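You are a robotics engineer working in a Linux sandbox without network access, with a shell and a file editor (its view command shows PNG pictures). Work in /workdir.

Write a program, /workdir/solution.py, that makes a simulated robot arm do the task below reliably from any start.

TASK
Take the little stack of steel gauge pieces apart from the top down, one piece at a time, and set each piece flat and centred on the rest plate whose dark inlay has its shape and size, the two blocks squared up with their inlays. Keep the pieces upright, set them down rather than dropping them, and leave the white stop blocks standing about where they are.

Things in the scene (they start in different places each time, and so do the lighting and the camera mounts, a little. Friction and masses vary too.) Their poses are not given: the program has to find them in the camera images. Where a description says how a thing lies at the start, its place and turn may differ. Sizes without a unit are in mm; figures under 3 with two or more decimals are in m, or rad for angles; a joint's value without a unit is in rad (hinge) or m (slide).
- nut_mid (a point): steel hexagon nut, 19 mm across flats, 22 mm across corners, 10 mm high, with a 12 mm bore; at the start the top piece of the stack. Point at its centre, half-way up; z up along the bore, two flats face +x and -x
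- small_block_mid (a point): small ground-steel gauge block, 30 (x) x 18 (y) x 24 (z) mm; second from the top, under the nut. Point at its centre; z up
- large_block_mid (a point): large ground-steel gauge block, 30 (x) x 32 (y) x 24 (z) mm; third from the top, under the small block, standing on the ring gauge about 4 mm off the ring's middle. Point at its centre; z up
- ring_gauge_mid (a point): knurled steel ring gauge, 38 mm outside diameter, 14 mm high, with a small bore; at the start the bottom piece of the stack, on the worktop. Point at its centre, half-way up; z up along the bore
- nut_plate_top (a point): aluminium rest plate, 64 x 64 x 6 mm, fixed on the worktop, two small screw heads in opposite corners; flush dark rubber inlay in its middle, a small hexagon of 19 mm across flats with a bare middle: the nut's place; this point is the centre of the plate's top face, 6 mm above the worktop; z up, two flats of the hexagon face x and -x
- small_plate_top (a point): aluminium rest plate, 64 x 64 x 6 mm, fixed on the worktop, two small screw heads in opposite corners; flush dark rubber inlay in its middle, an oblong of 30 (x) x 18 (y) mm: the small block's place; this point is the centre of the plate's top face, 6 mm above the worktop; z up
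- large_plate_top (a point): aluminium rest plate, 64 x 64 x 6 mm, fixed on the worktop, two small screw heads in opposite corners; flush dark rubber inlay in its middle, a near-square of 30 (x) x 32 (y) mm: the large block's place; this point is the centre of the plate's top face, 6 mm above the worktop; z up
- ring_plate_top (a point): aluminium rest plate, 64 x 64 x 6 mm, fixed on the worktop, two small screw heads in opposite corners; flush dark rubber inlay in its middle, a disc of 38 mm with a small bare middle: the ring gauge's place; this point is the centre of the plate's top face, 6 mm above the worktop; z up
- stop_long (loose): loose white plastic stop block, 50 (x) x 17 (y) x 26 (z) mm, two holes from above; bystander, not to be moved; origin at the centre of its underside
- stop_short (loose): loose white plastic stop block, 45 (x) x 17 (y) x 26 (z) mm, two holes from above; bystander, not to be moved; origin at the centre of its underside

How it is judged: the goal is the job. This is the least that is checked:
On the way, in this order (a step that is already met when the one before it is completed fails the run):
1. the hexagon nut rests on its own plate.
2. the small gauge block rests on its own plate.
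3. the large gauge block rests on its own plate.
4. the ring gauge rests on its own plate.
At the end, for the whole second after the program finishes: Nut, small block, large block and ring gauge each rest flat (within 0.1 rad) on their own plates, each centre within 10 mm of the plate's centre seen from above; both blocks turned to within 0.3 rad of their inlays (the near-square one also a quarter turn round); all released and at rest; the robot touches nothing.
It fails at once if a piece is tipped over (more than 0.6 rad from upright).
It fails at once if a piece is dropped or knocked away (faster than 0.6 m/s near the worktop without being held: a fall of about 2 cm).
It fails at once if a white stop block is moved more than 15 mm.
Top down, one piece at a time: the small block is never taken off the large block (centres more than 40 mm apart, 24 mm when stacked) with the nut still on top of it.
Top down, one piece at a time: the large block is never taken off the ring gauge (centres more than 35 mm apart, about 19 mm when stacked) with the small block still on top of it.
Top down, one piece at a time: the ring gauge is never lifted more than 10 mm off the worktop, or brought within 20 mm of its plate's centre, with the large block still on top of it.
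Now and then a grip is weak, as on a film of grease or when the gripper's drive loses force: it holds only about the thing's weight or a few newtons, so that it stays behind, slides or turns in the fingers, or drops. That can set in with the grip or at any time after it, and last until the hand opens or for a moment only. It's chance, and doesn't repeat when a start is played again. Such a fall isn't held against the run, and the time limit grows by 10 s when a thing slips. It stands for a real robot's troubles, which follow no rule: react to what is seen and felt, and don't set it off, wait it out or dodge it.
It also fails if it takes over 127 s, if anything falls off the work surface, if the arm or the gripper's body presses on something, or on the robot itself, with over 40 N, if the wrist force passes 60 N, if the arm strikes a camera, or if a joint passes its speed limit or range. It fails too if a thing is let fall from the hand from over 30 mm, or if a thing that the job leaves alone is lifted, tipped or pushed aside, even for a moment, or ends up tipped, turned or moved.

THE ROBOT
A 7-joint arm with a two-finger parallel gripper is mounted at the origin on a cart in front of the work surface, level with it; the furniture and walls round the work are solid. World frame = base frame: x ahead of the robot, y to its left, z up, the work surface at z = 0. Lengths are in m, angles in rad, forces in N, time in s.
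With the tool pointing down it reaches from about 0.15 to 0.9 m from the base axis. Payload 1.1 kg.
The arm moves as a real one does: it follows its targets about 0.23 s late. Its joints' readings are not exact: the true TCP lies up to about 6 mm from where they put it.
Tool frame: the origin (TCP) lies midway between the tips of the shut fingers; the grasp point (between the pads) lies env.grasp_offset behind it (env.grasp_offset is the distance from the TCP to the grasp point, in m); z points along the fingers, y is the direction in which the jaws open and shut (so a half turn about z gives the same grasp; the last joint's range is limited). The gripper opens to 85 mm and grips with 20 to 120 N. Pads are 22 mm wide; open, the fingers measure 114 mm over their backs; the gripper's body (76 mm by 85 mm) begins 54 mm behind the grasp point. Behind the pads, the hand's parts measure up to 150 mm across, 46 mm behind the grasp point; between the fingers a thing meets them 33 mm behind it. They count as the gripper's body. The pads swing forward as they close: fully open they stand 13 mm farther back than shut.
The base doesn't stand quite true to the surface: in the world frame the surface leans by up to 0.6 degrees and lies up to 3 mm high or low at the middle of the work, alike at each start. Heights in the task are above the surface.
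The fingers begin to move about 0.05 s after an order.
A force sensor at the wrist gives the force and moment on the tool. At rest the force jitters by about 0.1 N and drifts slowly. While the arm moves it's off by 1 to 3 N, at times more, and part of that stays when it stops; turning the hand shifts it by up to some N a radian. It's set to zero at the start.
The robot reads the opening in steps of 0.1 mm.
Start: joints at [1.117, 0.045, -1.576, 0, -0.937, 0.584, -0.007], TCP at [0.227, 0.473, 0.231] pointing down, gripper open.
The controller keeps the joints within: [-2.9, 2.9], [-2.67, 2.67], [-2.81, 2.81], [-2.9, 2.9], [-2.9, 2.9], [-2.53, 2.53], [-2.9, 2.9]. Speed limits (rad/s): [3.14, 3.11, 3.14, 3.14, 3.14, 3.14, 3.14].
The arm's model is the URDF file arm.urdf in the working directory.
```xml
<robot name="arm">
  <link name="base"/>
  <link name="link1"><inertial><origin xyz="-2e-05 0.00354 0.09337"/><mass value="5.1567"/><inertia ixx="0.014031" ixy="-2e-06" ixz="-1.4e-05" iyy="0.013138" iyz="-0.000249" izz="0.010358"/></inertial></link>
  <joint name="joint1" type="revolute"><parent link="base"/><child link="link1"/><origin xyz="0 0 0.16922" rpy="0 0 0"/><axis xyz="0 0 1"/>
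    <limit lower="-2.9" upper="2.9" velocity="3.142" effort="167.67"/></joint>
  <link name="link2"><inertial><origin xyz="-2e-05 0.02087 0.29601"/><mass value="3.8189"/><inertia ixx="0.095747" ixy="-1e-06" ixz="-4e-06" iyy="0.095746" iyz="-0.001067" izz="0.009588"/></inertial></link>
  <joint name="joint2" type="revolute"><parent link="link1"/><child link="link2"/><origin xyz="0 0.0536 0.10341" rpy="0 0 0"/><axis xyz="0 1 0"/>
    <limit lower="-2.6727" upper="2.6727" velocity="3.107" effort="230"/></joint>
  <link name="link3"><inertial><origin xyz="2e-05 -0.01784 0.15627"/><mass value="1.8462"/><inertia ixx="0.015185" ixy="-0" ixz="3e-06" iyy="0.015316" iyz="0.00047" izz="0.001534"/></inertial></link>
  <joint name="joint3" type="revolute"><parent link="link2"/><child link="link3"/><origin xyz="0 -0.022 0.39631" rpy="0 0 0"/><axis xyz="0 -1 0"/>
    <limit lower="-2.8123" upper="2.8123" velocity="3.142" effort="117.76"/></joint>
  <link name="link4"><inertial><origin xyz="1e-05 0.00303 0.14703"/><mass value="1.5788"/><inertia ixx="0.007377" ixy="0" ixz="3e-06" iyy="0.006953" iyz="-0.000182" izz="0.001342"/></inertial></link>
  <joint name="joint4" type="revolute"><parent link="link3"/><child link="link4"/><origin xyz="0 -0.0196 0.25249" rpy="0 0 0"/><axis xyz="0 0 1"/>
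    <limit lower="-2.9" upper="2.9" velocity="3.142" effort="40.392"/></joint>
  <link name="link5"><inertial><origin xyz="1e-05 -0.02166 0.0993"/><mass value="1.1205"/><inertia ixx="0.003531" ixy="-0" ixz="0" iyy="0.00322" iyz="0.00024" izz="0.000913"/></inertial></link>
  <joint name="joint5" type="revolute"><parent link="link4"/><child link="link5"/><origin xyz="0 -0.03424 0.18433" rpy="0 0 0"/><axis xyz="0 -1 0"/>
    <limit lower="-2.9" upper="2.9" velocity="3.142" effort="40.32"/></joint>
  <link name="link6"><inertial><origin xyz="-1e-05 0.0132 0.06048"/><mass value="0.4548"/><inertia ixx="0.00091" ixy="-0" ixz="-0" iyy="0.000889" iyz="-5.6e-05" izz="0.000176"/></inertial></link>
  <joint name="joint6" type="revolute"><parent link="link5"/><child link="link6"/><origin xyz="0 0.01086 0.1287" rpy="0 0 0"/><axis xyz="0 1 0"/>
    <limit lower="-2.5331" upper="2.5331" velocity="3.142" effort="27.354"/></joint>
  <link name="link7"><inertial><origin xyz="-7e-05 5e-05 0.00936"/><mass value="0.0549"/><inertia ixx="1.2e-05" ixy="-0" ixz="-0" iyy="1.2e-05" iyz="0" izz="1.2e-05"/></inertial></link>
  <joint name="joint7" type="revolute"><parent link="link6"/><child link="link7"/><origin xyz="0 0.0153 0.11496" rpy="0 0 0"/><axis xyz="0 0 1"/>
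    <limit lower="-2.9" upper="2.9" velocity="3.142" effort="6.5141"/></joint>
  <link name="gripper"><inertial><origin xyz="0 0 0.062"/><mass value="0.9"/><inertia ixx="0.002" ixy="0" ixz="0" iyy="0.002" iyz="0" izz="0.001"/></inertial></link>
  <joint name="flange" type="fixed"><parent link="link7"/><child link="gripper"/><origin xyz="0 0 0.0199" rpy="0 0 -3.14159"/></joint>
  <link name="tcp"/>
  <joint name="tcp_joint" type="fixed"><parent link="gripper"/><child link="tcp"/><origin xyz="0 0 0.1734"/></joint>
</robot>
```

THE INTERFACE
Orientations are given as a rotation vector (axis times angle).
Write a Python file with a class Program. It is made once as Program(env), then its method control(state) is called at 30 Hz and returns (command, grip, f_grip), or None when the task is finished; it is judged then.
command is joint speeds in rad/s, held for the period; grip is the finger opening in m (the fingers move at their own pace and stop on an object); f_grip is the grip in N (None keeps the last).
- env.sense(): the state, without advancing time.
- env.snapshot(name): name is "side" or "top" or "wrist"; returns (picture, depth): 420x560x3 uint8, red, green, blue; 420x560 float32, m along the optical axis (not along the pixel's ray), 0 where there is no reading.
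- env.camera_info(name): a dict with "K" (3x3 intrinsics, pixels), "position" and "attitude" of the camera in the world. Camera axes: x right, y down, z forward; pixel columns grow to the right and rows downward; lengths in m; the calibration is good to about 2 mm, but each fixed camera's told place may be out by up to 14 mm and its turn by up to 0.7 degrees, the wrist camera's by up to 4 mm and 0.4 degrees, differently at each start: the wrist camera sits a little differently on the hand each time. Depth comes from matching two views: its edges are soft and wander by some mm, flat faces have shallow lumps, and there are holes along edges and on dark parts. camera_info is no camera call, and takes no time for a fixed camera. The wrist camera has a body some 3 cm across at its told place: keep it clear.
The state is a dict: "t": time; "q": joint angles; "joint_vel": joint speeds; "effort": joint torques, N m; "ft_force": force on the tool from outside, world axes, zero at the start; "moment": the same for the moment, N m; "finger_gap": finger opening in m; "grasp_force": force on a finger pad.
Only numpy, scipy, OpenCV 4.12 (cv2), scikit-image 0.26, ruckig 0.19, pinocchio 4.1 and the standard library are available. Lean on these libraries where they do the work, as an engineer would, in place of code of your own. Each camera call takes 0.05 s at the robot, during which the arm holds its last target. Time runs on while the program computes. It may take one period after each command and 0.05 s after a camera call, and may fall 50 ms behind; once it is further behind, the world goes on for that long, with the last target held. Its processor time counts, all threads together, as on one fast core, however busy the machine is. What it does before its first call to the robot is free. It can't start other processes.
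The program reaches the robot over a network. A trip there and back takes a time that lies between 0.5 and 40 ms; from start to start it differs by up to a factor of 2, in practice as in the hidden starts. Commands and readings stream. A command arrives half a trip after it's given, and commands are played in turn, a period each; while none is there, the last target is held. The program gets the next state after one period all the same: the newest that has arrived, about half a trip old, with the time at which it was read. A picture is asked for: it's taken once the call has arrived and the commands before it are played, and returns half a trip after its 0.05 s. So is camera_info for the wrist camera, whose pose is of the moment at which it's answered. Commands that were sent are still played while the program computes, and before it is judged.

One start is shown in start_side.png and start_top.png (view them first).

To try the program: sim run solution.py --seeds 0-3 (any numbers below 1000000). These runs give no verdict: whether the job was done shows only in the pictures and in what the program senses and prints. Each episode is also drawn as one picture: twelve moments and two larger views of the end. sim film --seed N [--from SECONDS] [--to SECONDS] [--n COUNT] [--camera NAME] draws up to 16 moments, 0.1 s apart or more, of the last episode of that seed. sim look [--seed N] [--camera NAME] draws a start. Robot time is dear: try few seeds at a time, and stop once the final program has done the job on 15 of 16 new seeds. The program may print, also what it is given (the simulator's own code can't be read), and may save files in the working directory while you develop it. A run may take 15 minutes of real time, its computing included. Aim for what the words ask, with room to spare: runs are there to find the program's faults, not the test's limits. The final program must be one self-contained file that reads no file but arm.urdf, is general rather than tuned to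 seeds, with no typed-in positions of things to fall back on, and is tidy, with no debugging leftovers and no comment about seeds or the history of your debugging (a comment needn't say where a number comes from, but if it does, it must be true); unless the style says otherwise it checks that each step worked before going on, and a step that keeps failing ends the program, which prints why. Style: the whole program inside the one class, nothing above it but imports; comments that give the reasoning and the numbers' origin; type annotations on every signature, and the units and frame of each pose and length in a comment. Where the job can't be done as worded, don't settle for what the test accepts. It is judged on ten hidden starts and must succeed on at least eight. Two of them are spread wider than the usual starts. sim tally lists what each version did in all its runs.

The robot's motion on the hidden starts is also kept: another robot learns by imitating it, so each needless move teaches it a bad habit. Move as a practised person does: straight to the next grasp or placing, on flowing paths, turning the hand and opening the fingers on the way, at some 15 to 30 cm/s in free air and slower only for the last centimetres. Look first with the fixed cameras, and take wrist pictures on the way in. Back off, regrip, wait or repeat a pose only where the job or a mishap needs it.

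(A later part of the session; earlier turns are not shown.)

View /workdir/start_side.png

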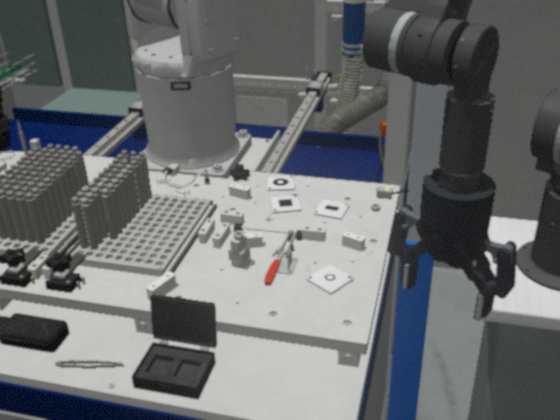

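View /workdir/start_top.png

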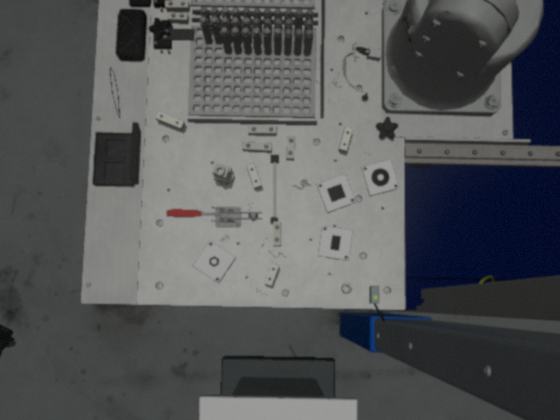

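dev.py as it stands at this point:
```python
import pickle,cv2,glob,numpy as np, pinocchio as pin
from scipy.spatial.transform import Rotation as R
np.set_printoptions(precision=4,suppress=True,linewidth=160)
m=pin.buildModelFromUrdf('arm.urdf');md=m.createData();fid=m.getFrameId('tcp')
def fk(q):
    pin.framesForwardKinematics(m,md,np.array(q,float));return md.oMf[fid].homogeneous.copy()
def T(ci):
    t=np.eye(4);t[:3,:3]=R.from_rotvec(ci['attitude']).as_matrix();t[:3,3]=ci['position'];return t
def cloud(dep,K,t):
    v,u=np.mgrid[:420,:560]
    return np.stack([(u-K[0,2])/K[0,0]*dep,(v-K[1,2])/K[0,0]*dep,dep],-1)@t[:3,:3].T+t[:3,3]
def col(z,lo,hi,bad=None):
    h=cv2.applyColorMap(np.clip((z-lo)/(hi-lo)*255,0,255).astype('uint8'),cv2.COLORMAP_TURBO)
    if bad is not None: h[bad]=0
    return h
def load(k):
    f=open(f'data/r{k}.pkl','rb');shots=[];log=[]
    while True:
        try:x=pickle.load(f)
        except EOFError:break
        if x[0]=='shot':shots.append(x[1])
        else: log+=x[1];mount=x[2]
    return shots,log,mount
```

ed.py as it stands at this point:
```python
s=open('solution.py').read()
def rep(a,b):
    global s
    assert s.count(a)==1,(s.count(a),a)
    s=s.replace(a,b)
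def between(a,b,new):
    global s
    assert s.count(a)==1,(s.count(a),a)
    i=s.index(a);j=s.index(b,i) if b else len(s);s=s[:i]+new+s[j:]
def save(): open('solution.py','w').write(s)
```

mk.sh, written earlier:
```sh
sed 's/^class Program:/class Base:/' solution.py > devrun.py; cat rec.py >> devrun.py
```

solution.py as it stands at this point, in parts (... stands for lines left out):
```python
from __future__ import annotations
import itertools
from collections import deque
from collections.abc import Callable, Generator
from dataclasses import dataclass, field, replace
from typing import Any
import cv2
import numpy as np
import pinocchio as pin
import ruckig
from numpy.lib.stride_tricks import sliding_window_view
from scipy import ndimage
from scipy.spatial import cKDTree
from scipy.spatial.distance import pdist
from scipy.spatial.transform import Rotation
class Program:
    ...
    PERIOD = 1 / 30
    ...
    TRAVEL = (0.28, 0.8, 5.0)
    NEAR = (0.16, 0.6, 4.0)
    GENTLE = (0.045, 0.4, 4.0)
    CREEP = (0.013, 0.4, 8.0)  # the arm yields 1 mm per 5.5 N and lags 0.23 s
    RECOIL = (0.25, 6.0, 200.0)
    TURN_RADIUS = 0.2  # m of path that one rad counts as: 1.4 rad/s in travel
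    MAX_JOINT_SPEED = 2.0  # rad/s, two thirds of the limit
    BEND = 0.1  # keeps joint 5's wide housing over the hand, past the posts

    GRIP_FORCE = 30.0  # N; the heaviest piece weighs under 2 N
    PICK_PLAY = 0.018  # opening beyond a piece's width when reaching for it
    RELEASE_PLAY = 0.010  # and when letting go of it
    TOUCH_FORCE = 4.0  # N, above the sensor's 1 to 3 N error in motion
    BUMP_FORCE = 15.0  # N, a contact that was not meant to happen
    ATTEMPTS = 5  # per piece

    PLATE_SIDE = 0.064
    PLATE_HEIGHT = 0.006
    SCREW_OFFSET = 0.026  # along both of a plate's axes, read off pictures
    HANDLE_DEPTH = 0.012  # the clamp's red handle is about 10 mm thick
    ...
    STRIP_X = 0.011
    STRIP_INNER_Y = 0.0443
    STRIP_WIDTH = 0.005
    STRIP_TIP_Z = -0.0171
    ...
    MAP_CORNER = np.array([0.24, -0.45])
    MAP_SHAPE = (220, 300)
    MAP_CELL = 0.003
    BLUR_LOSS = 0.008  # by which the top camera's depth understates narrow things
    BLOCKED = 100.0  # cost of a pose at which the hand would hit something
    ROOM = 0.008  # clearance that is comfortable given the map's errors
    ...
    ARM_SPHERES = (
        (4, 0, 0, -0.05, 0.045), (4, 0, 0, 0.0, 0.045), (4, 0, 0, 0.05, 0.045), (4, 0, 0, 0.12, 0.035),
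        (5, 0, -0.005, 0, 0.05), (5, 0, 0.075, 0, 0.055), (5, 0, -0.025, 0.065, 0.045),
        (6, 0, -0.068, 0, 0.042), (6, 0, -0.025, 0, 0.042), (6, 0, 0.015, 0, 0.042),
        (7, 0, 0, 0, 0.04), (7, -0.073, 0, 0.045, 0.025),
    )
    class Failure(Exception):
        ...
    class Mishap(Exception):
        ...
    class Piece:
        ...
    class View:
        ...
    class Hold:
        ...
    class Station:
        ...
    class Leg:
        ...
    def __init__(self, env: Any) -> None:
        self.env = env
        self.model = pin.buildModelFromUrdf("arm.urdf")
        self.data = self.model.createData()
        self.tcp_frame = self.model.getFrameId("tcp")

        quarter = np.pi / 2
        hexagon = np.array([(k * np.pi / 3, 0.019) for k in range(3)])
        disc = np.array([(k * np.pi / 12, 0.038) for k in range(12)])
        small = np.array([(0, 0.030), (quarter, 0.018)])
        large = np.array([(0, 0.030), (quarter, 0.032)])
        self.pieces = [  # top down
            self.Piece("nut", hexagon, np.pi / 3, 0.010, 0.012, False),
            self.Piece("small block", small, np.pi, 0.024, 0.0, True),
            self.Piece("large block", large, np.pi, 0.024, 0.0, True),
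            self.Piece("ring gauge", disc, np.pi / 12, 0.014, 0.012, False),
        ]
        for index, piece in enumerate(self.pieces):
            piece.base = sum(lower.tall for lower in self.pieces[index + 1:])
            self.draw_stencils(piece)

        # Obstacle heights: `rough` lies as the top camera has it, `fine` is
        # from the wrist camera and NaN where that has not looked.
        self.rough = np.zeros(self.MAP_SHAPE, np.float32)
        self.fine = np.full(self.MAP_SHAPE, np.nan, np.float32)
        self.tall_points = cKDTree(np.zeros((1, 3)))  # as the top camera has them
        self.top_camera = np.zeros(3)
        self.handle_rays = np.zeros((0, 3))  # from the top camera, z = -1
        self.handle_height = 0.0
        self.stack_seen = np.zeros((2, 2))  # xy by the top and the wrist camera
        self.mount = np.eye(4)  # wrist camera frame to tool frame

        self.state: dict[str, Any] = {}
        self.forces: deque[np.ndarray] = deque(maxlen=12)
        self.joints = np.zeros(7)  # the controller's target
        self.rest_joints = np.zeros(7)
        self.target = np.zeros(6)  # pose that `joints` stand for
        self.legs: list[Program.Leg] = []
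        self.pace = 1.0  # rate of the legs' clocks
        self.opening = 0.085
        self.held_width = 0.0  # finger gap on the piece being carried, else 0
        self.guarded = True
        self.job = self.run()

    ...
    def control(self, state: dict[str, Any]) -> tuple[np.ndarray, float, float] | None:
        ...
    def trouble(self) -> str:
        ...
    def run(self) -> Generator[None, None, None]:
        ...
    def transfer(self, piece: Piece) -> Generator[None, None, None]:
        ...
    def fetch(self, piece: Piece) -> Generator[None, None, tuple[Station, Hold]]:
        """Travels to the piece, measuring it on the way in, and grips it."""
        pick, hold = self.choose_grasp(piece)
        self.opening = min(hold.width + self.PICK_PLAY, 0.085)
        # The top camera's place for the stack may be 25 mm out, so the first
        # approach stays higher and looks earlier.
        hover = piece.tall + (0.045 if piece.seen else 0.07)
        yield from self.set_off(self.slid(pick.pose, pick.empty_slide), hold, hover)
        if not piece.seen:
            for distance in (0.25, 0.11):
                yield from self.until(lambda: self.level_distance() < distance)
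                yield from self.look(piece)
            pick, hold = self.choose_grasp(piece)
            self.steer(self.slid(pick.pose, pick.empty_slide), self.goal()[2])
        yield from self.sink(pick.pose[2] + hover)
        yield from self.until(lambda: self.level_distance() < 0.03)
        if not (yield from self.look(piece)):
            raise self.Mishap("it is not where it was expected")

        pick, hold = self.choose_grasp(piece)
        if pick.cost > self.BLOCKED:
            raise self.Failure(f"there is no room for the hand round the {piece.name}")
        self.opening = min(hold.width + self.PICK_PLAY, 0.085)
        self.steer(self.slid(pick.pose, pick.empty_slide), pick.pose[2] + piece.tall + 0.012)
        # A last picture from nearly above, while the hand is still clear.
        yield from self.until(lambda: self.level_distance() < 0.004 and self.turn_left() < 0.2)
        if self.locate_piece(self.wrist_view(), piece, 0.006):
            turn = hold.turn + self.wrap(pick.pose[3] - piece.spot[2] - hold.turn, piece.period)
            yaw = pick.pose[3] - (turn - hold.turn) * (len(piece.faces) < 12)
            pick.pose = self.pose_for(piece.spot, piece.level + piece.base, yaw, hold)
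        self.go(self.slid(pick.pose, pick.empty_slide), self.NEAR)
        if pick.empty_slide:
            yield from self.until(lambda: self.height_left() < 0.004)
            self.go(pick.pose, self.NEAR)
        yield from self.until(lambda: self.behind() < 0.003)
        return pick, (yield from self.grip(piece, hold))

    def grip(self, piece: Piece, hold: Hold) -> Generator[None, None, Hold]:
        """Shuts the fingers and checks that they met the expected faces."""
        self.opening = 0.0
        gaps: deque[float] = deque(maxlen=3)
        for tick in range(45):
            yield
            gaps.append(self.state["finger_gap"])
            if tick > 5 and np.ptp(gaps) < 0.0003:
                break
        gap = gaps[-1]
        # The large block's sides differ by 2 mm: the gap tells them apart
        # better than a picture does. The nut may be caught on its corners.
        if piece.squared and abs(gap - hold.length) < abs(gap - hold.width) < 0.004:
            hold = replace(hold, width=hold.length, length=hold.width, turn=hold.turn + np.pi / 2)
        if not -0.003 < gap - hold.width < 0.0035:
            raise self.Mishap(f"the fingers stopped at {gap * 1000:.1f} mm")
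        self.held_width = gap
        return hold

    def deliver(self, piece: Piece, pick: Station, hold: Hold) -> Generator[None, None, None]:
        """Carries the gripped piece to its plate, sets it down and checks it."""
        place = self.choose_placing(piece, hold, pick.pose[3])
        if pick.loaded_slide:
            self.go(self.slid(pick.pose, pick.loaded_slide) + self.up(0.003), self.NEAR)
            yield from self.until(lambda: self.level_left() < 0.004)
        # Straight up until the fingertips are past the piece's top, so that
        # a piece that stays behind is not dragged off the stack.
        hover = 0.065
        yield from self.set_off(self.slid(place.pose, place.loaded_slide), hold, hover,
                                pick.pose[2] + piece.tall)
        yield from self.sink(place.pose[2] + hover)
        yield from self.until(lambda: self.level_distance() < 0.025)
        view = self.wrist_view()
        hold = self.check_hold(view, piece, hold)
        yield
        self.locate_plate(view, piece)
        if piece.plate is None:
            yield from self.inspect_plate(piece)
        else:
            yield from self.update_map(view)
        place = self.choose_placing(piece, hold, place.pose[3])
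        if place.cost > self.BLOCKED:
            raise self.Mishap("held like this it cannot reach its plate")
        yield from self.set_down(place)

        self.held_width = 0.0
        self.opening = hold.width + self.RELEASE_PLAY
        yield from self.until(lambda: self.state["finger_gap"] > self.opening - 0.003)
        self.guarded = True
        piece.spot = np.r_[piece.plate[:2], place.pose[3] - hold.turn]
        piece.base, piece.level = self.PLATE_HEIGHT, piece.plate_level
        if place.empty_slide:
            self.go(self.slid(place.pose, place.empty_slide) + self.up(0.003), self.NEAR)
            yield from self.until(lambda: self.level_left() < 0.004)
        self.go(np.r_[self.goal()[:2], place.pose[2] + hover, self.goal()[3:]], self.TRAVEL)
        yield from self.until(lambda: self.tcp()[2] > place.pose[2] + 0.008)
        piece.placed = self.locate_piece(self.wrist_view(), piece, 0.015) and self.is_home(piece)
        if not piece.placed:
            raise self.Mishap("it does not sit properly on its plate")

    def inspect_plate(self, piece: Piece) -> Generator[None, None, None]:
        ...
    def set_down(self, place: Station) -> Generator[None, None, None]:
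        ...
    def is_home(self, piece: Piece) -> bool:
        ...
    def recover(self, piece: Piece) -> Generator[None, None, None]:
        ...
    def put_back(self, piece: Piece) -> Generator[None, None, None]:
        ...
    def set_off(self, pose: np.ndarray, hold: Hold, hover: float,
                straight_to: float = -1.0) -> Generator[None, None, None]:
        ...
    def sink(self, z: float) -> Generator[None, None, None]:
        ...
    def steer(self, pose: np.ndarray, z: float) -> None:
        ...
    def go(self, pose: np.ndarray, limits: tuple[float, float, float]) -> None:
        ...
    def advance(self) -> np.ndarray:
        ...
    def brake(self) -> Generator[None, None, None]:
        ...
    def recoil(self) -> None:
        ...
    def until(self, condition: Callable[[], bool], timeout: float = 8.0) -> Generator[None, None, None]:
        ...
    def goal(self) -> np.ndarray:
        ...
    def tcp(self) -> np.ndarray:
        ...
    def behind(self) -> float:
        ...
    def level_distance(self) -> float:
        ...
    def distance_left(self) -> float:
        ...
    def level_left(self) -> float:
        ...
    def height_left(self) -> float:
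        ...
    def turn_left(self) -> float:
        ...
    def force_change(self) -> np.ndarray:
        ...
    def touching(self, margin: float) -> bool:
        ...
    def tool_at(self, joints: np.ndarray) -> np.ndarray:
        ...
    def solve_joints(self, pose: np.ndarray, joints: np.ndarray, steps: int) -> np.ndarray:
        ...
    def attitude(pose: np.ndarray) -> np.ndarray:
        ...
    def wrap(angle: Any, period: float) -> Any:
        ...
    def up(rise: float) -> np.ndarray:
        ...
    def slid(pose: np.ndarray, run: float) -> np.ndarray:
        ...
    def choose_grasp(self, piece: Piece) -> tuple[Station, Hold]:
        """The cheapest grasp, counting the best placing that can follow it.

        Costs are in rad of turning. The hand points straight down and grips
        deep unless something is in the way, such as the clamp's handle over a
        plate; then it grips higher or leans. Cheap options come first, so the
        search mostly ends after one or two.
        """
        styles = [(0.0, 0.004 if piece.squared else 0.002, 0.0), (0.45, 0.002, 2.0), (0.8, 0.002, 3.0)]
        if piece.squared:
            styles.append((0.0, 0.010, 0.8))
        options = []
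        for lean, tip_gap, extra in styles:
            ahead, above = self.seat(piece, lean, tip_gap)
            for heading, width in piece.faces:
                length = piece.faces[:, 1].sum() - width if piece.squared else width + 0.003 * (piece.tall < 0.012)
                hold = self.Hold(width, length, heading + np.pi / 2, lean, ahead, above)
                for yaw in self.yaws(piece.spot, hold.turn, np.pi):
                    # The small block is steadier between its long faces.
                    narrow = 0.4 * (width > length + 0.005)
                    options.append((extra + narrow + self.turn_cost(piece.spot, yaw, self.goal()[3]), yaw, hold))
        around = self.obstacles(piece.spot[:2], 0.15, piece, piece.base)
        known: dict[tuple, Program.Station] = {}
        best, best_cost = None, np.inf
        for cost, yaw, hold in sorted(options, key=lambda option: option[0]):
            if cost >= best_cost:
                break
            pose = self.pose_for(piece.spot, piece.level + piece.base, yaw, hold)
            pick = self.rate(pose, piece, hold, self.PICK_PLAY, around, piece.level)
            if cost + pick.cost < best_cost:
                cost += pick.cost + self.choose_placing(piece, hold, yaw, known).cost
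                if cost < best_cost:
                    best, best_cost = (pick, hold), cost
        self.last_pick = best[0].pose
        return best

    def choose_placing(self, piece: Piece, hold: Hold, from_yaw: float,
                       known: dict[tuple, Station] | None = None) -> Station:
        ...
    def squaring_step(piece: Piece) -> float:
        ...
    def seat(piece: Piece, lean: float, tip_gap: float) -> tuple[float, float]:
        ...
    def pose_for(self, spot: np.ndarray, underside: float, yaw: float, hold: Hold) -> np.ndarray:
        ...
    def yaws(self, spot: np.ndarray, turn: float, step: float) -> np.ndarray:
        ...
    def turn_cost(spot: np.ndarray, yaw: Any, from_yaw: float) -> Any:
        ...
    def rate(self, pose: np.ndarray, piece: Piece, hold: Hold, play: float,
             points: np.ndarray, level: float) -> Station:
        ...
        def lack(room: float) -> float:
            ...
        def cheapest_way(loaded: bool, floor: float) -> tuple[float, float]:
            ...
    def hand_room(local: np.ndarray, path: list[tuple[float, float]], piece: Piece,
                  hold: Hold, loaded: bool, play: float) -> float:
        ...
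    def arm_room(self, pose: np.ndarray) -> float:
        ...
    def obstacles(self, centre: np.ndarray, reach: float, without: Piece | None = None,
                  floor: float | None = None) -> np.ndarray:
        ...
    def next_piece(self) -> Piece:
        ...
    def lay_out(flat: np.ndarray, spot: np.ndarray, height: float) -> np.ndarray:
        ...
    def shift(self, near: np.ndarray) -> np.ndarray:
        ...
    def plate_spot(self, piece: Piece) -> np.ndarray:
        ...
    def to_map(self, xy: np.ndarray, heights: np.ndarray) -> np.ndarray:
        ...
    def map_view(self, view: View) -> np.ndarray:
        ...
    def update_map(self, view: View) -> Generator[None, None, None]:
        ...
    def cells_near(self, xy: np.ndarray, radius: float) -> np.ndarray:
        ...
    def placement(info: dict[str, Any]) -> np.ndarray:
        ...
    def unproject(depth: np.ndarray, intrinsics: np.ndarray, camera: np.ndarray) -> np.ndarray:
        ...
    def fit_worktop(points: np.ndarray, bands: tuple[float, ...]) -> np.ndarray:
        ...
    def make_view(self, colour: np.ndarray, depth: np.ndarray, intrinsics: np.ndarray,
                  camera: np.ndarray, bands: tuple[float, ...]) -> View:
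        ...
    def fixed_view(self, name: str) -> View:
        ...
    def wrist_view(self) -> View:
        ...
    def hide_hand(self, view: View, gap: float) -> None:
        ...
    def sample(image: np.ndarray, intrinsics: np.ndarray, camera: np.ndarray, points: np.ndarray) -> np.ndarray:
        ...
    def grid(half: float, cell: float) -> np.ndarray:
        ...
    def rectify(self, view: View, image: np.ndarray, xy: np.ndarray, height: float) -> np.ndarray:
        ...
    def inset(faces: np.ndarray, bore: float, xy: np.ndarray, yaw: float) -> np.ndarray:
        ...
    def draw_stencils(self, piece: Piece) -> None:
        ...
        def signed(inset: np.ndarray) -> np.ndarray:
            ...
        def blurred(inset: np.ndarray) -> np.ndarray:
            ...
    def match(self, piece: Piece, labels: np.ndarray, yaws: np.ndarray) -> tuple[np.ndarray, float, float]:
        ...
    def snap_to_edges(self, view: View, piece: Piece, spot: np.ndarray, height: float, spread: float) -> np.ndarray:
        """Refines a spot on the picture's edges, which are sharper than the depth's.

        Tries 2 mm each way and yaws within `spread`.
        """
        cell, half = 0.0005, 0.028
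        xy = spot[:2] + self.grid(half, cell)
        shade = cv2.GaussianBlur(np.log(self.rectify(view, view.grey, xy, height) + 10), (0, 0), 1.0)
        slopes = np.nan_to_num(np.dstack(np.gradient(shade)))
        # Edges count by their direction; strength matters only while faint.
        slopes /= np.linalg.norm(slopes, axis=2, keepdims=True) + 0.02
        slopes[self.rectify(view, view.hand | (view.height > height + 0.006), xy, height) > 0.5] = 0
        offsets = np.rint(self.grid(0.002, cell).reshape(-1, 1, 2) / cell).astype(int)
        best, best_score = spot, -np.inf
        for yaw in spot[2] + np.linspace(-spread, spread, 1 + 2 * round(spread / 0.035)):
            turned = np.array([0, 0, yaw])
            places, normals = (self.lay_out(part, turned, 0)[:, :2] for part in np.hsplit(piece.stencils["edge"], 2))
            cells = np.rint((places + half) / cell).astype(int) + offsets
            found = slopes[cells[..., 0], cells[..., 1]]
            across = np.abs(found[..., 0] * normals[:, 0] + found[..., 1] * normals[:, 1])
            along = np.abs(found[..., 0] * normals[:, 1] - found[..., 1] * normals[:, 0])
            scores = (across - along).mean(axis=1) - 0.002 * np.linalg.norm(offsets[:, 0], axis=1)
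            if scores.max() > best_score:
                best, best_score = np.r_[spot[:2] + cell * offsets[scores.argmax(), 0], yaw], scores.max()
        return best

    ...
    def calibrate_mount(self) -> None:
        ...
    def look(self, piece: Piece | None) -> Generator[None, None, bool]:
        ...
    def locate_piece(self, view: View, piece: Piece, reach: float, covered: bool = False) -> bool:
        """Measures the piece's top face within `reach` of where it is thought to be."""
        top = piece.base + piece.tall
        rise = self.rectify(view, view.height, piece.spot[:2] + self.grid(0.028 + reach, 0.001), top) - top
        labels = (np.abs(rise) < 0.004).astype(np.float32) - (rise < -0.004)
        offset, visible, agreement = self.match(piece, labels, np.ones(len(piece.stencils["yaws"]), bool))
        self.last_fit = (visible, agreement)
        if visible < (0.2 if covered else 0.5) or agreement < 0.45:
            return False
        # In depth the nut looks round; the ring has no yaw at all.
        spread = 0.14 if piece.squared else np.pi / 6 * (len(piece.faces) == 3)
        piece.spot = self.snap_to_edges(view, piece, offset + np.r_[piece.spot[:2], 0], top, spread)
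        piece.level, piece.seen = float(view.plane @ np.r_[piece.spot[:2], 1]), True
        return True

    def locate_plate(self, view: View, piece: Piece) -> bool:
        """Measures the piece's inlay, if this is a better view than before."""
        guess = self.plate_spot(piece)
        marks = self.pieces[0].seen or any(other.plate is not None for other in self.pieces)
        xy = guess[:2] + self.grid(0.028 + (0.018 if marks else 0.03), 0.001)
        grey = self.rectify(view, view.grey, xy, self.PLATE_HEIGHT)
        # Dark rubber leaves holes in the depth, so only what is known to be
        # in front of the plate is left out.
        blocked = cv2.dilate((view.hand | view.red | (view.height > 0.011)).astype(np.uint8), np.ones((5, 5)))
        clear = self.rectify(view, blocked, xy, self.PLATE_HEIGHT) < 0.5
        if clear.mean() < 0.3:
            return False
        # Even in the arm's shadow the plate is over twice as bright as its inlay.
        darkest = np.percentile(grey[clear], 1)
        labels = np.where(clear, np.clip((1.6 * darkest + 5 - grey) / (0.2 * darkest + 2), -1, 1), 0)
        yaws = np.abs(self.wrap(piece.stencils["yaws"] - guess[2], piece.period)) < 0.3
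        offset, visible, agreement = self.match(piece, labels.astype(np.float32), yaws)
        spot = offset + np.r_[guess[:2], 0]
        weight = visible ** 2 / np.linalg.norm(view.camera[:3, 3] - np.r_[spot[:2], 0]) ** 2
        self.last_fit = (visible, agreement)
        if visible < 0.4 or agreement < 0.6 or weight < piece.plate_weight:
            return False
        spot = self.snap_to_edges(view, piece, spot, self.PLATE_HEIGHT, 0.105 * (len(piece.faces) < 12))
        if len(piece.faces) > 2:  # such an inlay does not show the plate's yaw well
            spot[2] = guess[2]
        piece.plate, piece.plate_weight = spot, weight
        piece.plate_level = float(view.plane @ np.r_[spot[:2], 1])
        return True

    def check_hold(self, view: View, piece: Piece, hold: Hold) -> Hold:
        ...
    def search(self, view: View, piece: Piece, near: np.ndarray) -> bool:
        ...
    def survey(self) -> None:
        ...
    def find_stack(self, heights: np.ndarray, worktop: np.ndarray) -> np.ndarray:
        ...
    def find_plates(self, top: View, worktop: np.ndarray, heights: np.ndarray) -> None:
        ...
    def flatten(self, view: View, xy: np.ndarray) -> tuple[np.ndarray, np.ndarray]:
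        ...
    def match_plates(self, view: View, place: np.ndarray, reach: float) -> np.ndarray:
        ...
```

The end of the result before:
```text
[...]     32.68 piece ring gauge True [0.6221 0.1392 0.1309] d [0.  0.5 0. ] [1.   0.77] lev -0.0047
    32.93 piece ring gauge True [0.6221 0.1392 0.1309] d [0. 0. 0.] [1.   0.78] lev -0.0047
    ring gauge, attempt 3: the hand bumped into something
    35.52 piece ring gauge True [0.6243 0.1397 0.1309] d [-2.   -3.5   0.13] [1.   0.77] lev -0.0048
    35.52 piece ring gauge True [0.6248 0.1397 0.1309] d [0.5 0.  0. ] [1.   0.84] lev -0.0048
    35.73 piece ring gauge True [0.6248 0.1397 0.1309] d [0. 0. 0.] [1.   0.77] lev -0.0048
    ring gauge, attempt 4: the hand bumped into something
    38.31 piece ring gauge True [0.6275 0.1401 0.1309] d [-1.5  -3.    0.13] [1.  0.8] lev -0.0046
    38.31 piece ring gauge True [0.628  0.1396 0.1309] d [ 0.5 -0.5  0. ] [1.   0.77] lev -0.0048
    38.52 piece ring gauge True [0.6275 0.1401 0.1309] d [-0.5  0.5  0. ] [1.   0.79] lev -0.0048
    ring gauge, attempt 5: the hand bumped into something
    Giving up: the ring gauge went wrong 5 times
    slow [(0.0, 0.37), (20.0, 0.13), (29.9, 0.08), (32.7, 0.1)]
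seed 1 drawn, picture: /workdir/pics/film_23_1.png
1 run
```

```bash
cd /workdir; python - <<'E'
from dev import *
shots,log,mount=load(35417)
for a,b in ((10.7,11.7),(14.0,14.6),(17.0,17.9),(28.2,29.0)):
  for st,tg,op,t in log:
    if a<st['t']<b: print(f"{st['t']:.2f}",(tg[:3]*1e3).round(1),((fk(st['q'])[:3,3]-tg[:3])*1e3).round(1),op,round(st['finger_gap']*1e3,1),round(st['grasp_force'],1),st['ft_force'].round(1))
  print()
E
sim film --seed 1 --from 27.6 --to 29.4 --n 8 --camera wrist
```

View /workdir/pics/part_3_1.png

```text
10.72 [613.  136.5  37.4] [ 0.2 -0.1 18.1] 0.036 36.1 0.0 [-0.8 -0.6  0.1]
10.75 [613.  136.5  37.4] [ 0.  -0.1 14.3] 0.036 36.1 0.0 [-0.3  0.4 -1.3]
10.78 [613.  136.5  37.4] [-0.1 -0.1 11.1] 0.036 36.1 0.0 [-0.1  1.6 -0.8]
10.82 [613.  136.5  37.4] [-0.1 -0.1  8.5] 0.036 36.1 0.0 [-1.   0.9 -0.5]
10.85 [613.  136.5  37.4] [-0.1 -0.1  6.6] 0.036 36.1 0.0 [-0.9  1.   0.2]
10.88 [613.  136.5  37.4] [ 0.  -0.1  5.2] 0.036 36.1 0.0 [-0.1 -0.1 -0.4]
10.92 [613.  136.5  37.4] [ 0.2 -0.   4.2] 0.036 36.1 0.0 [ 0.   0.4 -0. ]
10.95 [613.  136.5  37.4] [0.4 0.  3.4] 0.036 36.1 0.0 [-0.1  0.5  0.2]
10.98 [613.  136.5  37.4] [0.6 0.  2.9] 0.036 36.1 0.0 [-0.2 -0.   0.1]
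11.02 [613.  136.5  37.4] [0.7 0.1 2.6] 0.0 36.1 0.0 [-0.3  0.1  0. ]
11.05 [613.  136.5  37.4] [0.8 0.1 2.3] 0.0 36.1 0.0 [-0.4  0.3  0.2]
11.08 [613.  136.5  37.4] [0.9 0.1 2.1] 0.0 34.6 0.0 [-0.6  0.2  0.5]
11.12 [613.  136.5  37.4] [1.  0.1 1.9] 0.0 30.1 0.0 [-0.1  0.1 -0.1]
11.15 [613.  136.5  37.4] [1.  0.1 1.8] 0.0 25.3 0.0 [-0.1  0.1 -0.6]
11.18 [613.  136.5  37.4] [0.9 0.1 1.6] 0.0 20.1 0.9 [-0.5  0.7  0.6]
11.22 [613.  136.5  37.4] [1.1 0.1 1.7] 0.0 17.2 32.8 [ 2.1 -0.1  1.3]
11.25 [613.  136.5  37.4] [1.1 0.1 1.7] 0.0 17.2 33.3 [ 0.  -0.4  4.3]
11.28 [613.  136.5  37.4] [1.1 0.1 1.6] 0.0 17.2 33.9 [-0.6 -0.7  8. ]
11.32 [613.  136.5  37.6] [1.1 0.1 1.4] 0.0 17.2 34.0 [-0.5 -0.5  8.6]
11.35 [613.  136.5  38.2] [1.1 0.1 0.8] 0.0 17.2 34.0 [-0.4 -0.7  7.8]
11.38 [613.  136.5  39.4] [ 1.1  0.2 -0.3] 0.0 17.2 33.9 [-0.4 -0.7  7.8]
11.42 [613.  136.5  41.2] [ 1.1  0.1 -2.2] 0.0 17.2 33.9 [-0.7 -0.7  7.7]
11.45 [613.  136.5  43.9] [ 1.1  0.1 -4.9] 0.0 17.2 33.9 [-0.5 -0.7  7.7]
11.48 [613.  136.5  47.2] [ 1.1  0.2 -8.1] 0.0 17.2 33.9 [-0.6 -0.8  7.9]
11.52 [613.  136.5  50.9] [  1.1   0.1 -11.8] 0.0 17.2 33.9 [-0.5 -0.8  7.9]
11.55 [613.  136.5  54.8] [  1.1   0.1 -15.8] 0.0 17.2 33.9 [-0.2 -0.6  7.7]
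11.58 [613.  136.5  58.8] [  0.9   0.1 -19.8] 0.0 17.2 33.7 [1.3 0.1 5.1]
11.62 [613.  136.5  62.7] [  0.1  -0.1 -23.6] 0.0 17.2 32.8 [-0.6 -0.2 -1.7]
11.65 [613.  136.5  66.3] [ -1.4  -0.4 -26.7] 0.0 17.2 32.7 [-0.5 -0.8 -1.9]
11.68 [612.8 136.6  69.4] [ -2.6  -0.8 -28.6] 0.0 17.2 32.7 [-1.5 -1.1 -2.6]

14.03 [438.  219.5   6.9] [0.6 0.2 5. ] 0.0 17.2 32.7 [-0.8  0.1 -1.2]
14.07 [438.  219.5   6.5] [0.6 0.3 4.8] 0.0 17.2 32.7 [-1.  -0.2 -0.7]
14.10 [438.  219.5   6. ] [0.6 0.3 4.6] 0.0 17.2 32.7 [-1.1  0.4 -0.8]
14.13 [438.  219.5   5.6] [0.6 0.3 4.4] 0.0 17.2 32.7 [-1.   0.2 -1.1]
14.17 [438.  219.5   5.2] [0.7 0.3 4.3] 0.0 17.2 32.7 [-0.5  0.1 -0.1]
14.20 [438.2 219.6   6.3] [0.5 0.2 2.7] 0.0 17.2 33.6 [-0.4 -0.   4.6]
14.23 [438.6 219.8   8.8] [0.1 0.1 0.2] 0.027999999999999997 17.2 35.4 [-3.2 -1.1 18.8]
14.27 [438.7 219.8   9. ] [ 0.1  0.  -0. ] 0.027999999999999997 17.2 35.3 [-3.4 -1.3 17.8]
14.30 [438.7 219.8   9. ] [ 0.2  0.1 -0.2] 0.027999999999999997 18.7 0.0 [-0.9  0.3  0.4]
14.33 [438.7 219.8   9. ] [ 0.4  0.2 -0.5] 0.027999999999999997 23.2 0.0 [-0.3  0.1  0.8]
14.37 [438.7 219.8   9. ] [ 0.3  0.2 -0.7] 0.027999999999999997 27.3 0.0 [-1.   0.1  0.1]
14.40 [438.7 219.8   9.2] [ 0.3  0.1 -1. ] 0.027999999999999997 27.9 0.0 [-1.1  0.1  0.1]
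14.43 [438.7 219.8   9.8] [ 0.3  0.1 -1.6] 0.027999999999999997 28.0 0.0 [-0.8  0.2 -0. ]
14.47 [438.7 219.8  10.9] [ 0.3  0.1 -2.8] 0.027999999999999997 28.0 0.0 [-1.   0.4 -0.1]
14.50 [438.7 219.8  12.8] [ 0.3  0.1 -4.7] 0.027999999999999997 28.0 0.0 [-1.1  0.4 -0.2]
14.53 [438.7 219.8  15.6] [ 0.3  0.1 -7.4] 0.027999999999999997 28.0 0.0 [-0.8  0.3  0. ]
14.57 [438.7 219.8  19.2] [ -0.   -0.  -11.1] 0.027999999999999997 28.0 0.0 [-1.1  0.4 -0.1]

17.02 [613.  135.9  39.7] [0.3 0.3 6.5] 0.05 49.9 0.0 [-0.5  0.   0.6]
17.06 [613.  135.9  39.1] [0.4 0.3 6.3] 0.05 49.9 0.0 [-1.1 -0.1 -0.4]
17.09 [613.  135.8  38.4] [0.4 0.3 6.1] 0.05 49.9 0.0 [-0.8  0.1 -0.3]
17.12 [613.  135.8  37.8] [0.5 0.3 5.9] 0.05 49.9 0.0 [-0.9  0.5  0.1]
17.16 [613.  135.8  37.2] [0.5 0.3 5.8] 0.05 49.9 0.0 [-0.3  1.   0.3]
17.19 [613.  135.8  36.6] [0.5 0.3 5.8] 0.05 49.9 0.0 [-0.7  1.2 -1.3]
17.23 [613.  135.8  35.9] [0.5 0.3 5.7] 0.05 49.9 0.0 [-0.7  0.5 -1.3]
17.26 [613.  135.8  35.3] [0.5 0.3 5.7] 0.05 49.9 0.0 [-1.4 -1.  -0.6]
17.29 [613.  135.8  34.7] [0.5 0.3 5.6] 0.05 49.9 0.0 [-0.5 -0.6 -0.2]
17.32 [613.  135.8  34.1] [0.6 0.3 5.6] 0.05 49.9 0.0 [-0.9 -0.6 -1.4]
17.36 [613.  135.8  33.4] [0.6 0.3 5.6] 0.05 49.9 0.0 [-0.5 -0.9 -1.3]
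17.39 [613.  135.8  32.8] [0.6 0.3 5.6] 0.05 49.9 0.0 [-1.  -1.  -1.1]
17.43 [613.  135.8  32.2] [0.6 0.3 5.6] 0.05 49.9 0.0 [-1.5 -0.4 -0.8]
17.46 [613.  135.8  31.6] [0.6 0.3 5.6] 0.05 49.9 0.0 [-0.6  0.   0.8]
17.49 [613.  135.7  30.9] [0.6 0.3 5.5] 0.05 49.9 0.0 [-0.5 -0.3 -0.1]
17.52 [613.  135.7  30.3] [0.6 0.3 5.5] 0.05 49.9 0.0 [-0.6  0.3  0.2]
17.56 [613.  135.7  29.7] [0.6 0.3 5.5] 0.05 49.9 0.0 [-0.8  1.  -0.5]
17.59 [613.  135.7  29. ] [0.6 0.3 5.5] 0.05 49.9 0.0 [-1.1  0.9 -0.1]
17.62 [613.  135.7  28.4] [0.6 0.3 5.5] 0.05 49.9 0.0 [-1.7  0.5  0.3]
17.66 [613.  135.7  27.8] [0.6 0.3 5.5] 0.05 49.9 0.0 [-1.8  0.3 -0.2]
17.69 [613.  135.7  27.2] [0.6 0.3 5.5] 0.05 49.9 0.0 [-0.8  1.3 -0. ]
17.73 [613.  135.7  26.5] [0.6 0.3 5.5] 0.05 49.9 0.0 [-0.5  2.1  0.1]
17.76 [613.  135.7  25.9] [0.6 0.3 5.5] 0.05 49.9 0.0 [-1.3  0.6  0.3]
17.79 [613.  135.7  25.3] [0.6 0.3 5.5] 0.05 49.9 0.0 [-0.8  0.4 -0. ]
17.82 [613.  135.7  24.7] [0.6 0.3 5.5] 0.05 49.9 0.0 [-0.8  0.8  0. ]
17.86 [613.  135.6  24. ] [0.6 0.3 5.5] 0.05 49.9 0.0 [0.4 0.6 0.9]
17.89 [613.  135.6  23.4] [0.6 0.3 5.5] 0.05 49.9 0.0 [-0.4  1.2  0.8]

28.23 [616.  139.5  -2.4] [-0.  -0.2 10.2] 0.055999999999999994 56.1 0.0 [-0.6  1.6 -0.1]
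28.26 [616.  139.5  -2.4] [-0.2 -0.2  7.6] 0.055999999999999994 56.1 0.0 [-1.8  0.7 -0.3]
28.29 [616.  139.5  -2.4] [-0.1 -0.2  5.8] 0.055999999999999994 56.1 0.0 [-1.   0.7 -0.2]
28.32 [616.  139.5  -2.4] [ 0.  -0.2  4.5] 0.055999999999999994 56.1 0.0 [-1.   0.7 -0.2]
28.36 [616.  139.5  -2.4] [ 0.2 -0.2  3.6] 0.055999999999999994 56.1 0.0 [-0.7  0.9 -0.3]
28.39 [616.  139.5  -2.4] [ 0.5 -0.1  3. ] 0.055999999999999994 56.1 0.0 [-1.   0.6  0.1]
28.43 [616.  139.5  -2.4] [0.7 0.1 2.6] 0.0 56.1 0.0 [-1.5  0.6  0.1]
28.46 [616.  139.5  -2.4] [0.9 0.1 2.3] 0.0 56.1 0.0 [-1.3  1.   0.1]
28.49 [616.  139.5  -2.4] [1.  0.2 2.1] 0.0 54.6 0.0 [-1.   0.9  0.3]
28.52 [616.  139.5  -2.4] [1.1 0.3 2. ] 0.0 50.1 0.0 [-1.3  1.1  0.2]
28.56 [616.  139.5  -2.4] [1.1 0.3 1.8] 0.0 45.3 0.0 [-1.3  0.8 -0. ]
28.59 [616.  139.5  -2.4] [1.  0.3 1.7] 0.0 40.3 0.2 [-4.2  0.6  1.2]
28.62 [616.5 139.6  -1.6] [0.6 0.2 0.9] 0.047624 35.6 30.6 [-4.9  0.3 18.2]
28.66 [617.2 139.8  -0.7] [0.2 0.  0. ] 0.047624 35.6 30.3 [-2.5  0.9 15.3]
28.69 [617.2 139.8  -0.7] [ 0.2  0.  -0.1] 0.047624 37.1 4.8 [-0.6  1.1  3.4]
28.73 [617.2 139.8  -0.7] [ 0.1  0.  -0.3] 0.047624 41.5 0.0 [-1.6  1.3  0.2]
28.76 [617.2 139.8  -0.7] [-0.   0.  -0.5] 0.047624 46.3 0.0 [-1.7  1.1 -0.2]
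28.79 [617.2 139.8  -0.4] [-0.  -0.  -0.8] 0.047624 47.4 0.0 [-1.   1.3  0.3]
28.82 [617.2 139.8   0.1] [-0.1 -0.  -1.6] 0.047624 47.6 0.0 [-1.4  1.3 -0.2]
28.86 [617.2 139.8   1.3] [-0.2 -0.  -2.8] 0.047624 47.6 0.0 [-1.4  1.3  0. ]
28.89 [617.2 139.8   3.2] [-0.2 -0.  -4.8] 0.047624 47.6 0.0 [-1.3  1.3  0. ]
28.93 [617.2 139.8   5.9] [-0.3 -0.1 -7.7] 0.047624 47.6 0.0 [-1.4  1.4 -0.1]
28.96 [617.2 139.8   9.6] [ -0.7  -0.1 -11.3] 0.047624 47.6 0.0 [-1.2  1.2 -0.2]
28.99 [617.2 139.8  14.1] [ -1.1  -0.2 -15.6] 0.047624 47.6 0.0 [-1.2  1.4 -0.1]

picture: /workdir/pics/part_3_1.png
```

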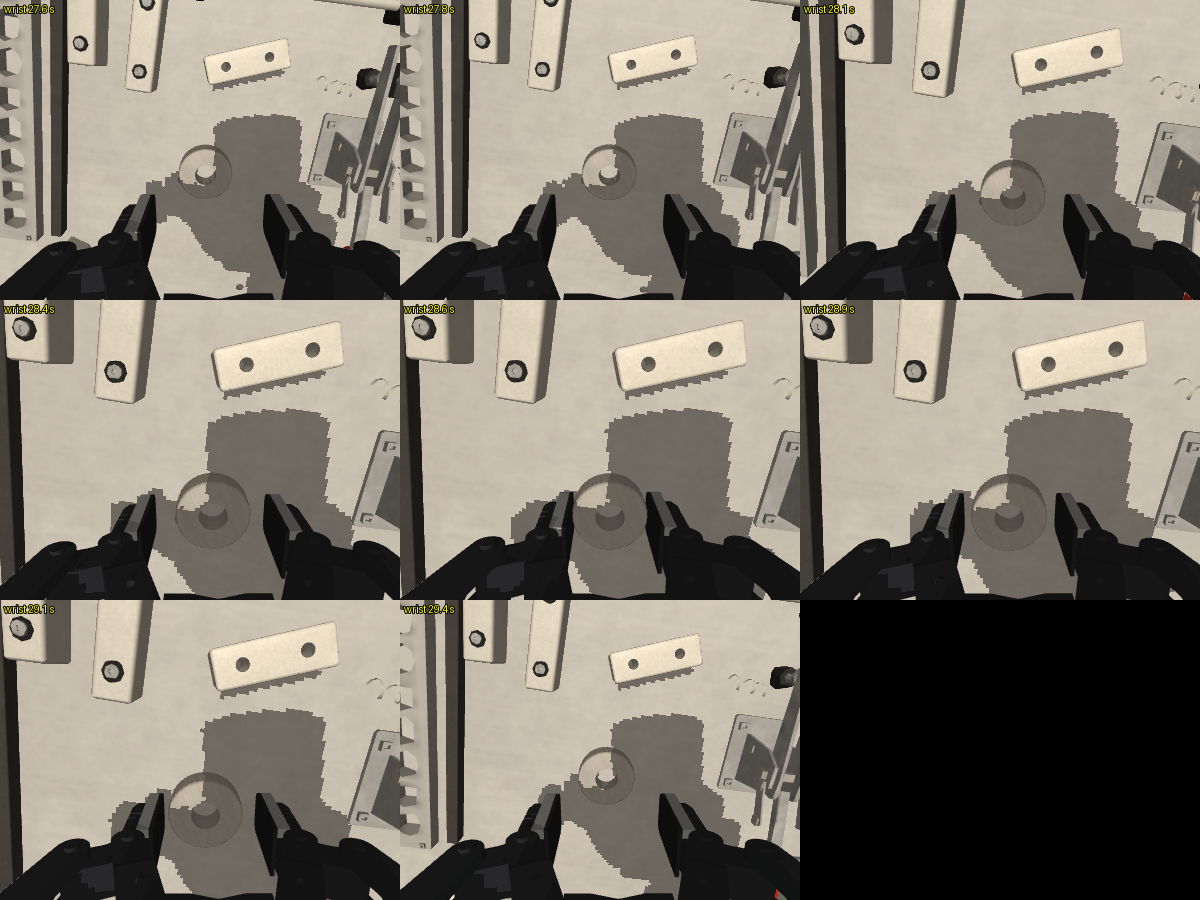

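```bash
cd /workdir; python - <<'E'
from ed import *
between('''        if self.locate_piece(self.wrist_view(), piece, 0.006):''',"    def deliver",'''        before = piece.spot[2]
        if self.locate_piece(self.wrist_view(), piece, 0.006):
            # Only a small correction; which face is which stays as it was.
            step = self.squaring_step(piece) if piece.squared else piece.period
            twist = self.wrap(piece.spot[2] - before, step) if len(piece.faces) < 12 else 0.0
            piece.spot[2] = before + twist
            pick.pose = self.pose_for(piece.spot, piece.level + piece.base, pick.pose[3] + twist, hold)
        self.go(self.slid(pick.pose, pick.empty_slide), self.NEAR)
        if pick.empty_slide:
            yield from self.until(lambda: self.height_left() < 0.004)
            self.go(pick.pose, self.NEAR)
        yield from self.until(lambda: self.behind() < 0.005)
        return pick, (yield from self.grip(piece, hold))

    def grip(self, piece: Piece, hold: Hold) -> Generator[None, None, Hold]:
        """Shuts the fingers and checks that they met the expected faces."""
        # The pads swing forward as they shut and press the piece down a little.
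        self.guarded = False
        self.opening = hold.width + 0.005
        yield from self.until(lambda: self.state["finger_gap"] < hold.width + 0.012, timeout=1.0)
        # The last millimetres go at 60 mm/s, so as not to knock the stack.
        while self.opening > hold.width - 0.006:
            self.opening -= 0.002
            yield
        self.opening, gap = 0.0, np.inf
        while gap - self.state["finger_gap"] > 0.0003:
            gap = self.state["finger_gap"]
            yield
        # The large block's sides differ by 2 mm: the gap tells them apart
        # better than a picture does.
        width = gap + self.PAD_GIVE
        if piece.squared and abs(width - hold.length) < abs(width - hold.width) < 0.004:
            hold = replace(hold, width=hold.length, length=hold.width, turn=hold.turn + np.pi / 2)
        # A grip near the tips reads up to 2 mm less, a nut's corners 3 mm more.
        if abs(width - hold.width) > 0.0035:
            raise self.Mishap(f"the fingers stopped at {gap * 1000:.1f} mm")
        self.held_width = gap
        # Joint friction leaves the hand a millimetre or two off its target.
        off, yaw = self.tcp() - self.target[:3], self.target[3]
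        return replace(hold, ahead=hold.ahead + off[:2] @ [np.cos(yaw), np.sin(yaw)], above=hold.above + off[2])

''')
rep("    TOUCH_FORCE =","    PAD_GIVE = 0.0008  # the gap reads this much under a gripped block's width\n    TOUCH_FORCE =")
rep('''        yield from self.sink(place.pose[2] + hover)
        yield from self.until(lambda: self.level_distance() < 0.025)
''','''        yield from self.sink(place.pose[2] + hover)
        yield from self.until(lambda: self.level_distance() < 0.025)
''')
rep('''pick.pose[2] + piece.tall)
''','''pick.pose[2] + piece.tall)
        yield from self.until(lambda: self.tcp()[2] > pick.pose[2] + piece.tall)
        self.forces.clear()
        self.forces.append(self.state["ft_force"])
        self.guarded = True
''')
rep("""        self.guarded = True
        piece.spot = np.r_[piece.plate[:2]""","""        piece.spot = np.r_[piece.plate[:2]""")
rep("""place.pose[2] + 0.008)
""","""place.pose[2] + 0.008)
        self.guarded = True
""")
rep("""        self.forces.clear()
        self.forces.append(self.state["ft_force"])
""","")
rep("""        # The large block""","""        # The large block""")
rep("""        piece.spot = self.snap_to_edges(view, piece, offset + np.r_[piece.spot[:2], 0], top, spread)
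""","""        piece.spot = self.snap_to_edges(view, piece, offset + np.r_[piece.spot[:2], 0], top, spread)
""")
rep("""        for yaw in spot[2] + np.linspace(-spread, spread, 1 + 2 * round(spread / 0.035)):
""","""        yaws = spot[2] + np.linspace(-spread, spread, 1 + 2 * round(spread / 0.035))
        if piece.squared and self.squaring_step(piece) < np.pi:
            yaws = np.r_[yaws, yaws + np.pi / 2]  # depth cannot tell 30 mm from 32
        for yaw in yaws:
""")
rep("""        if len(piece.faces) > 2:  # such an inlay does not show the plate's yaw well
            spot[2] = guess[2]
""","""        # The screws, seen from the top, have settled which way round the plate is.
        spot[2] = guess[2] + (self.wrap(spot[2] - guess[2], np.pi / 2) if piece.squared else 0.0)
""")
rep("0.004 if piece.squared else 0.002, 0.0)","0.003 if piece.squared else 0.001, 0.0)")
save()
E
sh mk.sh; sim run devrun.py --seeds 0-1
```

```text
seed 0: ran (6.37 s, 0.21 s of it while the program computed)
  peaks (forces smoothed over 0.04 s; joint_speed as a share of its limit): {'wrist_N': 1.12, 'joint_speed': 0.25}
  printed:
    file 36432
    3.05 piece nut False [ 0.429 -0.168  0.   ] d [0. 0. 0.] [0.81 0.17] lev 0.0
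    3.13  plate nut False d [0. 0. 0.] [ 0.9 -0.8] lev 0.0
    3.13  plate large block True d [-1.5  2.   0. ] [0.98 0.9 ] lev -0.0046
    3.60 piece nut False [ 0.429 -0.168  0.   ] d [0. 0. 0.] [0.94 0.16] lev 0.0
    3.69  plate nut True d [ 0.5 -5.   0. ] [0.93 0.76] lev -0.0053
    3.73  plate large block True d [ 1.5 -3.5  0. ] [0.99 0.89] lev -0.0045
    3.96 piece nut False [ 0.429 -0.168  0.   ] d [0. 0. 0.] [ 1.   -0.64] lev 0.0
    4.04  plate nut True d [0.  2.5 0. ] [0.92 0.77] lev -0.0055
    nut, attempt 1: it is not where it was expected
    4.78 piece nut False [ 0.4208 -0.171   0.    ] d [0. 0. 0.] [0.98 0.43] lev 0.0
    4.78 piece nut True [ 0.4225 -0.1677  0.925 ] d [-1.5  -2.5   0.93] [1.   0.55] lev -0.0043
    4.78  plate nut True d [0. 0. 0.] [0.97 0.75] lev -0.0055
    4.78 piece nut True [ 0.4225 -0.1677  0.8901] d [ 0.    0.   -0.03] [0.95 0.61] lev -0.0043
    4.97 piece small block True [ 0.424  -0.1677  0.7945] d [ 1.5  0.  -0.1] [0.54 0.65] lev -0.0043
    4.97  plate nut True d [0. 0. 0.] [0.97 0.75] lev -0.0055
    Giving up: there is no room for the hand round the nut
    slow [(0.0, 0.32), (4.8, 0.12)]
seed 1: ran (40.63 s, 0.23 s of it while the program computed)
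  peaks (forces smoothed over 0.04 s; joint_speed as a share of its limit): {'wrist_N': 16.21, 'joint_speed': 0.38}
  printed:
    file 35417
    1.66 piece nut False [0.6   0.156 0.   ] d [0. 0. 0.] [0. 0.] lev 0.0
    1.74  plate small block True d [ 10.   -17.5    0.03] [0.99 0.95] lev -0.0032
    2.21 piece nut True [0.613  0.1355 0.8814] d [ 13.   -20.5    0.88] [0.97 0.86] lev -0.0048
    2.30 piece small block True [0.613  0.1355 0.6895] d [ 0.    0.   -0.19] [0.56 0.88] lev -0.0048
    2.73 piece nut True [0.6125 0.1375 0.8814] d [-0.5  2.   0. ] [0.95 0.77] lev -0.0047
    2.82 piece small block True [0.612  0.1375 0.6895] d [-1.  2.  0.] [0.49 0.81] lev -0.0047
    3.05 piece nut True [0.612  0.138  0.8901] d [-0.5   0.5   0.01] [0.99 0.69] lev -0.0047
    4.27 GRIP nut 0.0178 lean 0.0 yaw 0.3665 off [1.1 0.1 1.7] [-0.7 -0.4  8.5]
    6.07 hold (0.0, array([ 0.5, -0.1]), 186)
    6.15  plate nut True d [0. 1. 0.] [0.98 0.99] lev -0.006
    7.68 DOWN [ 0.9 -0.2 -0.2] yaw 0.3665 cost 0.03 0.0 0.0
    8.25 piece nut True [ 0.6145 -0.1735  0.8465] d [ 1.  -0.5  3.1] [1.   0.91] lev -0.0046 ERR [ 1.   -0.5  -2.16]
    9.84 piece small block True [0.613  0.136  0.6895] d [ 1.  -1.5  0. ] [0.99 0.87] lev -0.0046
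    9.93 piece large block True [0.616  0.138  2.1294] d [4.   0.5  1.44] [0.32 0.74] lev -0.0046
    10.06 piece small block True [0.612  0.137  0.6895] d [-1.  1.  0.] [0.98 0.92] lev -0.0046
    11.28 GRIP small block 0.0174 lean 0.0 yaw 0.6895 off [ 1.  -0.1  1.8] [-0.9 -0.3  8.1]
    12.78 hold (0.0, array([1. , 0.3]), 810)
    14.36 DOWN [0.8 0.4 0.4] yaw 0.0259 cost 0.02 0.0 0.0
    14.93 piece small block True [0.44   0.2195 0.035 ] d [2.   0.   3.15] [1.   0.96] lev -0.0013 ERR [2.   0.   0.01]
    16.08 piece large block True [0.613  0.136  0.5586] d [-3.   -2.   -1.57] [0.99 0.96] lev -0.0044
    16.17 piece ring gauge True [0.6165 0.1415 0.1309] d [ 0.5  3.5 -2. ] [0.3 0.8] lev -0.0044
    16.47 piece large block True [0.613  0.1365 0.5586] d [0.  0.5 0. ] [0.99 0.94] lev -0.0045
    17.65 GRIP large block 0.0314 lean 0.0 yaw 0.5586 off [ 1.  -0.   1.6] [-0.9 -0.9 10.4]
    19.62 hold (0.0, array([0.8, 0.3]), 1603)
    19.70  plate large block True d [ 1.5   0.5  -0.06] [0.43 0.97] lev -0.0043
    large block, attempt 1: the hand bumped into something
    24.90 DOWN [1.  0.2 1.5] yaw 0.5586 cost 0.0 0.0 0.0
    26.10 piece large block False [0.6225 0.3065 0.    ] d [0. 0. 0.] [0.14 0.68] lev -0.0045
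    26.10 piece large block True [0.6142 0.1357 3.6652] d [-1.5  -2.5   3.67] [1.   0.86] lev -0.0047
    26.10 piece large block True [0.6142 0.1357 0.5586] d [ 0.    0.   -3.11] [0.98 0.92] lev -0.0047
    26.29 piece ring gauge True [0.6155 0.1395 0.1309] d [-1. -2.  0.] [0.22 0.86] lev -0.0047
    26.36 piece large block True [0.6142 0.1357 0.5236] d [ 0.    0.   -0.04] [0.99 0.89] lev -0.0047
    27.71 GRIP large block 0.0315 lean 0.0 yaw 0.5236 off [1.2 0.7 1.7] [-0.6 -1.  11.9]
    29.68 hold (0.0, array([ 0.3, -0.1]), 1616)
    29.76  plate large block True d [0. 0. 0.] [0.45 0.93] lev -0.0043
    31.26 DOWN [ 0.9 -0.3  0.3] yaw -0.0609 cost 0.01 0.0 0.0
    31.82 piece large block True [ 0.4515 -0.1517  3.0716] d [0.5  0.   6.27] [1.   0.96] lev -0.004 ERR [0.5  0.   3.13]
    33.48 piece ring gauge True [0.6175 0.1395 0.1309] d [2. 0. 0.] [1.   0.86] lev -0.0044
    33.87 piece ring gauge True [0.6155 0.1395 0.1309] d [-2.  0.  0.] [1.   0.84] lev -0.0045
    34.98 GRIP ring gauge 0.0359 lean 0.0 yaw -0.1309 off [1.2 0.2 1.6] [-0.9 -0.2 14.2]
    36.62 hold (0.0, array([ 1., -0.]), 1400)
    36.70  plate ring gauge True d [0.  0.5 0. ] [0.62 0.9 ] lev -0.0046
    38.23 DOWN [ 0.8 -0.1  0.1] yaw -0.1309 cost 0.0 0.0 0.0
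    38.80 piece ring gauge True [ 0.5308 -0.0694  0.1309] d [0.5  0.   3.14] [1.   0.92] lev -0.0042 ERR [ 0.5   0.   -2.75]
    All four pieces rest on their plates.
    slow [(0.0, 0.27), (26.1, 0.1)]
seed 0 drawn, picture: /workdir/pics/film_25_0.png
seed 1 drawn, picture: /workdir/pics/film_25_1.png
2 run
```

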